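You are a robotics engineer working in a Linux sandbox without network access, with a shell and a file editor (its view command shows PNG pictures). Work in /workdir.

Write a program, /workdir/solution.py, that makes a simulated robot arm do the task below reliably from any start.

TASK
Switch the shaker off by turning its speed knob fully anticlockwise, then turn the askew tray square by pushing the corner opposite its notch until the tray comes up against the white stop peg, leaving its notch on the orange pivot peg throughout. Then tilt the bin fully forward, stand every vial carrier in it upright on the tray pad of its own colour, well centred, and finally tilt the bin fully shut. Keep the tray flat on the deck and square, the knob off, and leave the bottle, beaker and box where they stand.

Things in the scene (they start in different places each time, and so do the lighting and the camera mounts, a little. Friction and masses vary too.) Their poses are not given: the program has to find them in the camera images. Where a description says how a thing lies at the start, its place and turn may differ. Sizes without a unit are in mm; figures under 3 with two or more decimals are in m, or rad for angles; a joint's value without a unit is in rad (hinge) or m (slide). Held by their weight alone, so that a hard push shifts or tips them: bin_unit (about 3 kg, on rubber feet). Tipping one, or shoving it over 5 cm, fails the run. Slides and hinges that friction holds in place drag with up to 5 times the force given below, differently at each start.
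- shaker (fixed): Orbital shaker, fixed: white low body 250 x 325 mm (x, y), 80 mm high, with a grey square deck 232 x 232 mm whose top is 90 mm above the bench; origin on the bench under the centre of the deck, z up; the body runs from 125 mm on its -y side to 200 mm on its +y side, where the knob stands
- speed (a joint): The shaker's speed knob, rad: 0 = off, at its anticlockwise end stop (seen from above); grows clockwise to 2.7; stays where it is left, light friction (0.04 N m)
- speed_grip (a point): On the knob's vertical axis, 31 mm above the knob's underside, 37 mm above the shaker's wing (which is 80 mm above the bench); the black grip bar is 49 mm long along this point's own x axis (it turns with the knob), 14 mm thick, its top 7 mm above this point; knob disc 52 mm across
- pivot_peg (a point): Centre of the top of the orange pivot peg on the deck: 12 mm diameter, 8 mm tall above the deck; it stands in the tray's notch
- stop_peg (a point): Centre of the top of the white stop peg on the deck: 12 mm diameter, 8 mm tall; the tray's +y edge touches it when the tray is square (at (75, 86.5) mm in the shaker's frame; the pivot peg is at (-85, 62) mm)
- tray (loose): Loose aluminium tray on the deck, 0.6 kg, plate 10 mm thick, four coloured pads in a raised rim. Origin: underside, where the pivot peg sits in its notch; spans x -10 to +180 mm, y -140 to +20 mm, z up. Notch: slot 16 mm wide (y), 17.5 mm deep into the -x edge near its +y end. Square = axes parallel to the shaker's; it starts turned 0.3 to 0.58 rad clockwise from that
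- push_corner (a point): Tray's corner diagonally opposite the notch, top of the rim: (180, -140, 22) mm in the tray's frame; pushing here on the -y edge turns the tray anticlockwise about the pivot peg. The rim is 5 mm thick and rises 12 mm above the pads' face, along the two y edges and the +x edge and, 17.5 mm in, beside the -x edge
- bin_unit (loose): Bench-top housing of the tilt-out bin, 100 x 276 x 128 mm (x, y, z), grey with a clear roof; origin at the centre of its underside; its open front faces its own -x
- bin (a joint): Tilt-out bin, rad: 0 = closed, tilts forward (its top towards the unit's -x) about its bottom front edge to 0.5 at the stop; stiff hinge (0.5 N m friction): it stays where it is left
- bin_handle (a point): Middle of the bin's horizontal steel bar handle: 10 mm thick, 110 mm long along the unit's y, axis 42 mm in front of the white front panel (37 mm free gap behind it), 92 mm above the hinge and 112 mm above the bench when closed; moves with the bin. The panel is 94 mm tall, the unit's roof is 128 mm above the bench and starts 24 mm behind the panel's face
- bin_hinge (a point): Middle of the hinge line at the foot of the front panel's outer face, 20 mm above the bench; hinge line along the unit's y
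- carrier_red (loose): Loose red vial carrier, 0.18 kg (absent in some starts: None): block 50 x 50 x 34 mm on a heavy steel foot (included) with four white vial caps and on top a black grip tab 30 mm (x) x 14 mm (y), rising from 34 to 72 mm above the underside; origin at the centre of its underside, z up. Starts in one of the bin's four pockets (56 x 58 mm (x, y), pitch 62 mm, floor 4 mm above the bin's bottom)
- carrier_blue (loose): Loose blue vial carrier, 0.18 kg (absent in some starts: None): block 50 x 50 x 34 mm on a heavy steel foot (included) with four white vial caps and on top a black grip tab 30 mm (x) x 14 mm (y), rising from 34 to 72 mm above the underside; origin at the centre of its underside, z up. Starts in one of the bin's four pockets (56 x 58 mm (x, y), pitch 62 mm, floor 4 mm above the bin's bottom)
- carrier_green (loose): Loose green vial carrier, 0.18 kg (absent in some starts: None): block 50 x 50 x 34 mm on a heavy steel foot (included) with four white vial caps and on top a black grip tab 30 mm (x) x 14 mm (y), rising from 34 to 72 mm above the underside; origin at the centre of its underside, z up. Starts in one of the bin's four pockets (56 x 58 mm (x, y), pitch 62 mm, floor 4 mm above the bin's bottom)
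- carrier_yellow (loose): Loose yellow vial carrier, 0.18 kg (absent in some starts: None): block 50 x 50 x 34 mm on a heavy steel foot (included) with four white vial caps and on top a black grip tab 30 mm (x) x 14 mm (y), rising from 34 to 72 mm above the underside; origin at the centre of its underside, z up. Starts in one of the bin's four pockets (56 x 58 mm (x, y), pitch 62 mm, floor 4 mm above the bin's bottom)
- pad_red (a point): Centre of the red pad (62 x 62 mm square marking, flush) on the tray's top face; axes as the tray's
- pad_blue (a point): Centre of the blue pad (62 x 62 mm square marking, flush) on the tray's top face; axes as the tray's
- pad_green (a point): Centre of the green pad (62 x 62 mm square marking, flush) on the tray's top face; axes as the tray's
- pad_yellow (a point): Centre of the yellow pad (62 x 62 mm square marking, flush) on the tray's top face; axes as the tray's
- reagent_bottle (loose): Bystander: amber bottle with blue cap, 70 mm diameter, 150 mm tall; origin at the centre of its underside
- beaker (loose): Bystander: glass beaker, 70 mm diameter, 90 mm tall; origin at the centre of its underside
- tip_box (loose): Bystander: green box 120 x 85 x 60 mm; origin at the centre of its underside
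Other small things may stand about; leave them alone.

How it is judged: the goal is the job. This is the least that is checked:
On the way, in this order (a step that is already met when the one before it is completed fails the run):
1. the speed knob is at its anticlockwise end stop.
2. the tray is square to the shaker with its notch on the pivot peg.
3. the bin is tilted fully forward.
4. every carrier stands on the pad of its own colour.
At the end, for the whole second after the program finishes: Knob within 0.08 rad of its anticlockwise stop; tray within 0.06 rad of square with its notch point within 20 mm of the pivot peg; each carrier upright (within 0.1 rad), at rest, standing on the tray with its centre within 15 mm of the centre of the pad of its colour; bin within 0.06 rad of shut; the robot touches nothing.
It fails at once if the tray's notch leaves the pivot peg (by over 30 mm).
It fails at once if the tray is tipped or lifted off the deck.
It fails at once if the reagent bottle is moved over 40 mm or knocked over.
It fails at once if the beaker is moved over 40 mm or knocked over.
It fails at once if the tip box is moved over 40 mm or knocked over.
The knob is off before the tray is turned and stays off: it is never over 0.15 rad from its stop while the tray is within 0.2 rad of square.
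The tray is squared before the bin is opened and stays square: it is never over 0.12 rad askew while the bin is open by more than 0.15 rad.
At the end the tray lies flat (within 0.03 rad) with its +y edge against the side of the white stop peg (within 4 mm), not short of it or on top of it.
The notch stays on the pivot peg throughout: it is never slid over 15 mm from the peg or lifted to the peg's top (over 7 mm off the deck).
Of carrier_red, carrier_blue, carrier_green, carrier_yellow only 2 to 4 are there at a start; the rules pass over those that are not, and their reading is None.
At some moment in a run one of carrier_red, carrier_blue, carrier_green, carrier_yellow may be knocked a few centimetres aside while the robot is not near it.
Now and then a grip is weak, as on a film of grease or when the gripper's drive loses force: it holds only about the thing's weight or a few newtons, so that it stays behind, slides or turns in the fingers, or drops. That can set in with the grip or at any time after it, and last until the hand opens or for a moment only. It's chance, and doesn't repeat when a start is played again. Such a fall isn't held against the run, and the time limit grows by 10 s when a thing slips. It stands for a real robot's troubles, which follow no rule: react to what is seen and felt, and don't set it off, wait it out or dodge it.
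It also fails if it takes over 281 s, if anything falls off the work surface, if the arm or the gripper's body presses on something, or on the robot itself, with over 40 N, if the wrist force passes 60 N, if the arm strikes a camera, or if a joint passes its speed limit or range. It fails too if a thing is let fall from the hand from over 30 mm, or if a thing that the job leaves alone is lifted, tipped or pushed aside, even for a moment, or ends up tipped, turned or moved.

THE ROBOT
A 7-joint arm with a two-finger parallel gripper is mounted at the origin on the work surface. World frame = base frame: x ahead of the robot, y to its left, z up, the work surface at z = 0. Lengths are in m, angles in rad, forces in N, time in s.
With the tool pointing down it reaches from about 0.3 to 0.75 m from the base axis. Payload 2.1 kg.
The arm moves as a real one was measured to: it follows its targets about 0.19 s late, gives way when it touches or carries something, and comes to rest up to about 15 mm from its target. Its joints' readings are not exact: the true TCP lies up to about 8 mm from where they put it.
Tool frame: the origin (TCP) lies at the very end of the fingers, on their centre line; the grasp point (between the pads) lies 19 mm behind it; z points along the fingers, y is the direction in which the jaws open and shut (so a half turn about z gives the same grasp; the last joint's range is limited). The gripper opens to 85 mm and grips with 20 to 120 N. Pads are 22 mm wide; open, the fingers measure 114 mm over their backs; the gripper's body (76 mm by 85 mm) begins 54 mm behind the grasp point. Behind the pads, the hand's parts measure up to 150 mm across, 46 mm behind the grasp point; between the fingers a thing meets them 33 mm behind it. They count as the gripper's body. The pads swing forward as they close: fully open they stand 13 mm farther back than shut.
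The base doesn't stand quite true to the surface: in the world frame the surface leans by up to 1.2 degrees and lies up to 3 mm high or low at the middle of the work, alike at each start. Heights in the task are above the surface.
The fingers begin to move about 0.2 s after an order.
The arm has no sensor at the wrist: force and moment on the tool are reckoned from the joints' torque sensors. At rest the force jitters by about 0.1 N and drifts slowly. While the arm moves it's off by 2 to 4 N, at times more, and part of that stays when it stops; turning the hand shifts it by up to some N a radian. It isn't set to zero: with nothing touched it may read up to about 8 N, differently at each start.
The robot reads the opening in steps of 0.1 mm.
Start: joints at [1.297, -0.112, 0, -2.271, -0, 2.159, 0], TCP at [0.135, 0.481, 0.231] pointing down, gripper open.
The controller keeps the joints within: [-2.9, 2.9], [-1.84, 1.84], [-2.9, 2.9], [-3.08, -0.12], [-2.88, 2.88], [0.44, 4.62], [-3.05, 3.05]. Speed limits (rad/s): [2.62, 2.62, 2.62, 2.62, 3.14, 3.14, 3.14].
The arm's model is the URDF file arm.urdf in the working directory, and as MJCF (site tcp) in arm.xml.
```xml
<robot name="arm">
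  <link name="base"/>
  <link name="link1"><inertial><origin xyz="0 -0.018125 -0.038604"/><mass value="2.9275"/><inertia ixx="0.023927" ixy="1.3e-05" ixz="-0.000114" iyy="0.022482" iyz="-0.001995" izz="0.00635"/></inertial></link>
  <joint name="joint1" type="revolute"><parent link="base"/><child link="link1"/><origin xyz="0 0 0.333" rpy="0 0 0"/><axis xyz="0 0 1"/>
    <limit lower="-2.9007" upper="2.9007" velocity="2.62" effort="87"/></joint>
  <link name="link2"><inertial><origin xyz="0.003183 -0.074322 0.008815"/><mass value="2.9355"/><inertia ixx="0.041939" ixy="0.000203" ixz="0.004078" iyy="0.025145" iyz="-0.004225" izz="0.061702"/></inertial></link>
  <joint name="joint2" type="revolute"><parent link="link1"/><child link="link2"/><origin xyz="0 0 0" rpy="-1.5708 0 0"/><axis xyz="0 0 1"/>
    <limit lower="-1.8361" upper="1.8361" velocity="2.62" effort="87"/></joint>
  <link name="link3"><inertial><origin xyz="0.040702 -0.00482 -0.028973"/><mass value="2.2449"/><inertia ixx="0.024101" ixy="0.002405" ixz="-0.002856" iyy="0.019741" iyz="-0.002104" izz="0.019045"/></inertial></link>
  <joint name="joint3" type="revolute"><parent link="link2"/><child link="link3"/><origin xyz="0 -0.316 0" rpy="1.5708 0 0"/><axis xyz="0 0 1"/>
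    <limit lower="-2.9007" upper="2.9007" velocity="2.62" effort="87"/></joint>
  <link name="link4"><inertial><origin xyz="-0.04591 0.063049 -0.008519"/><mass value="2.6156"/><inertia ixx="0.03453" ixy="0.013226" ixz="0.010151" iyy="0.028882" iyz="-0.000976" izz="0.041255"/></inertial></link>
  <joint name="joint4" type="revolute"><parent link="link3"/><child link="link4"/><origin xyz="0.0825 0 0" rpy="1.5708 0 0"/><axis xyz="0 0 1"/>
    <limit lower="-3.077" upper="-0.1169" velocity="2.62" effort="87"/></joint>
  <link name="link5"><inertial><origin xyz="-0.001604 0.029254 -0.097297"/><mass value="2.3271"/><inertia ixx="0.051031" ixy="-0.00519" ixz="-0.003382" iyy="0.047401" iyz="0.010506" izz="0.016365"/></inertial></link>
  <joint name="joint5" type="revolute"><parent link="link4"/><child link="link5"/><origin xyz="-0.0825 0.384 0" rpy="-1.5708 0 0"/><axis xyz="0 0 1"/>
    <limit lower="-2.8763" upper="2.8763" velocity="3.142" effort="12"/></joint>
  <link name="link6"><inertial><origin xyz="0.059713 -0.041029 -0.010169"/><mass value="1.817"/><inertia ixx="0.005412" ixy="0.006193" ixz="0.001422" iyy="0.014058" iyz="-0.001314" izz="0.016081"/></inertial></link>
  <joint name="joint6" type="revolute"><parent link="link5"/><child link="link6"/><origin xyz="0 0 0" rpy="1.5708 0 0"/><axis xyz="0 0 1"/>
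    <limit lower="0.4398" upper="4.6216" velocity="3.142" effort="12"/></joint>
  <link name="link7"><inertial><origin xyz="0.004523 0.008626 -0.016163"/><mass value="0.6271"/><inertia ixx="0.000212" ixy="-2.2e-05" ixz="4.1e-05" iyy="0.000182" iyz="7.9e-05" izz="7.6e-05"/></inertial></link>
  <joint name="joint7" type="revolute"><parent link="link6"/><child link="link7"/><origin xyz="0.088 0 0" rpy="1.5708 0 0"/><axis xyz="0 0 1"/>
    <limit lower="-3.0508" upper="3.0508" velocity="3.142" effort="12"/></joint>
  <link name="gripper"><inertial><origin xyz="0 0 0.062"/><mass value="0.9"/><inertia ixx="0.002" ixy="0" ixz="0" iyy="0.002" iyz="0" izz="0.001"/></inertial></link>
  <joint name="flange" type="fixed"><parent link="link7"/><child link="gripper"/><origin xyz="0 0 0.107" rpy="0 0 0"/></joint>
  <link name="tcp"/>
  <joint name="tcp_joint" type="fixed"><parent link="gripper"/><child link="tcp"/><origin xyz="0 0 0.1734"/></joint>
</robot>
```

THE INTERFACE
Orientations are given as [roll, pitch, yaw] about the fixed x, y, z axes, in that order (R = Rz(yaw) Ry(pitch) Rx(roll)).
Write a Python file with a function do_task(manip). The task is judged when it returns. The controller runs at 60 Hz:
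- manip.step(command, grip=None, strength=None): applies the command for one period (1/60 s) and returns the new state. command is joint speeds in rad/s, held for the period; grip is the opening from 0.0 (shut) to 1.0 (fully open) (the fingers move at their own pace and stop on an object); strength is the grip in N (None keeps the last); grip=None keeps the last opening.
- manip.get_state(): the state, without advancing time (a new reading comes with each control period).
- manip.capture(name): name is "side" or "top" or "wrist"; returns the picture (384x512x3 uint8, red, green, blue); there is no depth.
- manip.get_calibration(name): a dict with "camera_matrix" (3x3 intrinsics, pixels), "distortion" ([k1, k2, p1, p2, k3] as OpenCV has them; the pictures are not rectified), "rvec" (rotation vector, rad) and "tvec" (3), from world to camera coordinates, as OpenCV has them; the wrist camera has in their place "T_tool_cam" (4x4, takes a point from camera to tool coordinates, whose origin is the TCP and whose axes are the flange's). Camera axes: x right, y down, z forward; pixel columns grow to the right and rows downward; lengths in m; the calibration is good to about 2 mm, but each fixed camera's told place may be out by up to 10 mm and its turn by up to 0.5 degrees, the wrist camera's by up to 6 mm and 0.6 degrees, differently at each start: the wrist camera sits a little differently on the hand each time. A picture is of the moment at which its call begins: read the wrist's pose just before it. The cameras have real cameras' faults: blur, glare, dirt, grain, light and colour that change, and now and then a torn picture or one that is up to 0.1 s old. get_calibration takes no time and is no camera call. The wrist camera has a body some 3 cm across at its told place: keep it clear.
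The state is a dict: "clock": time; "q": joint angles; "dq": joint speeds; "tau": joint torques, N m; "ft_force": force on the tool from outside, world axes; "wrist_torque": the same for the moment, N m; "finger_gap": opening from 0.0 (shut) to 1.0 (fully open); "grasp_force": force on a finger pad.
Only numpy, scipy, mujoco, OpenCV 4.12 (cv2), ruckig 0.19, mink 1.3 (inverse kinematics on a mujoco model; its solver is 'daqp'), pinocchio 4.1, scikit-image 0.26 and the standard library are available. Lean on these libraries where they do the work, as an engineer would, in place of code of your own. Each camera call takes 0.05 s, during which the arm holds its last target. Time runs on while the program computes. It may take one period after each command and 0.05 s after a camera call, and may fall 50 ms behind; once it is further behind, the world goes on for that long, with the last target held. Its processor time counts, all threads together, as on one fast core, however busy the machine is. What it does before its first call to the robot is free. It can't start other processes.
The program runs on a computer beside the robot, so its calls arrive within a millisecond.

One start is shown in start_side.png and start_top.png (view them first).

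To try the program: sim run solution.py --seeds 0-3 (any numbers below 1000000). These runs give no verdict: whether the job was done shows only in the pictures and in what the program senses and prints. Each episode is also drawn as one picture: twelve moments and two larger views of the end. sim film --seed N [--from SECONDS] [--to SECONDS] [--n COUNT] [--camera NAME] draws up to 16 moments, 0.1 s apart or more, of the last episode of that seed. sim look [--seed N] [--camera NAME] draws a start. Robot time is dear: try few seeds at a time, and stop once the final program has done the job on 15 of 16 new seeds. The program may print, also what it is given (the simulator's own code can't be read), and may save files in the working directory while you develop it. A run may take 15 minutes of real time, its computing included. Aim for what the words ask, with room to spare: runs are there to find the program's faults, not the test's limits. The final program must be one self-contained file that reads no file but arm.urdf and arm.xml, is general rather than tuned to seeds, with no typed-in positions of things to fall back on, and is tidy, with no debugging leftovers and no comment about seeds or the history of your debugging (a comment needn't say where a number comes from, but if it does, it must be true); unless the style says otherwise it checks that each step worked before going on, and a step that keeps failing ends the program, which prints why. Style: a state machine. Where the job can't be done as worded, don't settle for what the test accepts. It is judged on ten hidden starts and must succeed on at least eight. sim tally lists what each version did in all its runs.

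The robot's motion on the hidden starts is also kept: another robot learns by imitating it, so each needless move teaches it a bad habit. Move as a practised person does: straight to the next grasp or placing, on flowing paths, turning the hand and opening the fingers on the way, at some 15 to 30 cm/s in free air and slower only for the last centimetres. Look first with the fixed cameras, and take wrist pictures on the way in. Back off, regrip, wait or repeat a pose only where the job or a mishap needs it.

```bash
cd /workdir; ls -la; cat arm.xml; sim --help; nproc; free -g
```

View /workdir/start_side.png

View /workdir/start_top.png

```text
total 804
drwxr-xr-x  3 agent agent   4096 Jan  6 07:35 .
drwxr-xr-x 23 root  root    4096 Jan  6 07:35 ..
-rw-r--r--  1 agent agent   3548 Jan  1  1970 arm.urdf
-rw-r--r--  1 agent agent   2521 Jan  1  1970 arm.xml
drwxr-xr-x  2 agent agent   4096 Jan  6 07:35 pics
-rw-r--r--  1 agent agent 356602 Jan  1  1970 start_side.png
-rw-r--r--  1 agent agent 439540 Jan  1  1970 start_top.png
<mujoco model="arm">
  <compiler angle="radian" eulerseq="XYZ"/>
  <worldbody>
    <body name="link1" pos="0 0 0.333" euler="0 0 0">
      <joint name="joint1" axis="0 0 1" range="-2.9007 2.9007" armature="0.187"/>
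      <inertial pos="0 -0.018125 -0.038604" mass="2.9275" fullinertia="0.023927 0.022482 0.00635 1.3e-05 -0.000114 -0.001995"/>
      <body name="link2" pos="0 0 0" euler="-1.5708 0 0">
        <joint name="joint2" axis="0 0 1" range="-1.8361 1.8361" armature="0.0886"/>
        <inertial pos="0.003183 -0.074322 0.008815" mass="2.9355" fullinertia="0.041939 0.025145 0.061702 0.000203 0.004078 -0.004225"/>
        <body name="link3" pos="0 -0.316 0" euler="1.5708 0 0">
          <joint name="joint3" axis="0 0 1" range="-2.9007 2.9007" armature="0.0942"/>
          <inertial pos="0.040702 -0.00482 -0.028973" mass="2.2449" fullinertia="0.024101 0.019741 0.019045 0.002405 -0.002856 -0.002104"/>
          <body name="link4" pos="0.0825 0 0" euler="1.5708 0 0">
            <joint name="joint4" axis="0 0 1" range="-3.077 -0.1169" armature="0.119"/>
            <inertial pos="-0.04591 0.063049 -0.008519" mass="2.6156" fullinertia="0.03453 0.028882 0.041255 0.013226 0.010151 -0.000976"/>
            <body name="link5" pos="-0.0825 0.384 0" euler="-1.5708 0 0">
              <joint name="joint5" axis="0 0 1" range="-2.8763 2.8763" armature="0.0706"/>
              <inertial pos="-0.001604 0.029254 -0.097297" mass="2.3271" fullinertia="0.051031 0.047401 0.016365 -0.00519 -0.003382 0.010506"/>
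              <body name="link6" pos="0 0 0" euler="1.5708 0 0">
                <joint name="joint6" axis="0 0 1" range="0.4398 4.6216" armature="0.0382"/>
                <inertial pos="0.059713 -0.041029 -0.010169" mass="1.817" fullinertia="0.005412 0.014058 0.016081 0.006193 0.001422 -0.001314"/>
                <body name="link7" pos="0.088 0 0" euler="1.5708 0 0">
                  <joint name="joint7" axis="0 0 1" range="-3.0508 3.0508" armature="0.0348"/>
                  <inertial pos="0.004523 0.008626 -0.016163" mass="0.6271" fullinertia="0.000212 0.000182 7.6e-05 -2.2e-05 4.1e-05 7.9e-05"/>
                  <body name="gripper" pos="0 0 0.107" euler="0 0 0">
                    <inertial pos="0 0 0.062" mass="0.9" diaginertia="0.002 0.002 0.001"/>
                    <site name="tcp" pos="0 0 0.1734"/>
                  </body>
                </body>
              </body>
            </body>
          </body>
        </body>
      </body>
    </body>
  </worldbody>
</mujoco>usage: sim [-h] {run,look,film,tally} ...

positional arguments:
  {run,look,film,tally}

options:
  -h, --help            show this help message and exit
4
               total        used        free      shared  buff/cache   available
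Mem:               7           0           6           0           0           7
Swap:              0           0           0
```

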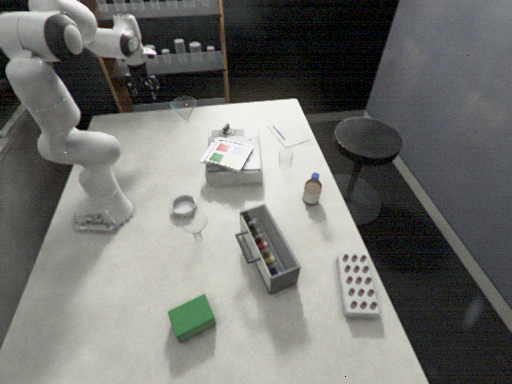

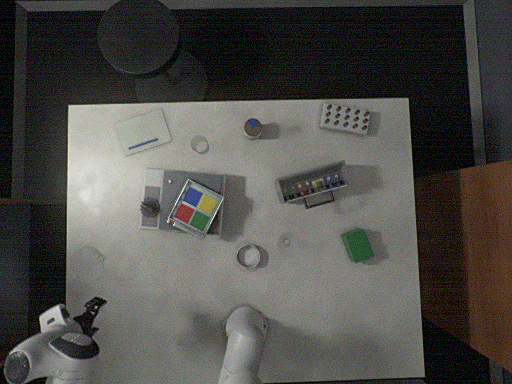

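```bash
cd /workdir; for c in run look film tally; do sim $c --help; done; ls pics; which python python3; python3 -c "import cv2,mujoco,scipy,sys;print(cv2.__version__,mujoco.__version__,scipy.__version__,sys.version)"; python3 -c "import matplotlib"; python3 -c "
import cv2
a=cv2.imread('start_top.png')[130:280,120:380];b=cv2.imread('start_side.png')[110:310,160:340]
cv2.imwrite('/tmp/a.png',cv2.resize(a,None,fx=5,fy=5,interpolation=cv2.INTER_CUBIC));cv2.imwrite('/tmp/b.png',cv2.resize(b,None,fx=5,fy=5,interpolation=cv2.INTER_CUBIC))"
```

View /tmp/a.png

View /tmp/b.png

```text
usage: sim run [-h] [--seeds SEEDS] [--film] program

positional arguments:
  program

options:
  -h, --help     show this help message and exit
  --seeds SEEDS
  --film
usage: sim look [-h] [--seed SEED] [--camera CAMERA]

options:
  -h, --help       show this help message and exit
  --seed SEED
  --camera CAMERA
usage: sim film [-h] [--seed SEED] [--from START] [--to STOP] [--n N]
                [--camera CAMERA]

options:
  -h, --help       show this help message and exit
  --seed SEED
  --from START
  --to STOP
  --n N
  --camera CAMERA
usage: sim tally [-h] [program]

positional arguments:
  program

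options:
  -h, --help  show this help message and exit
/bin/python
/bin/python3
4.12.0 3.10.0 1.16.1 3.13.15 (main, Aug  5 2026, 12:25:43) [GCC 15.3.0]
Traceback (most recent call last):
  File "<string>", line 1, in <module>
    import matplotlib
ModuleNotFoundError: No module named 'matplotlib'
```

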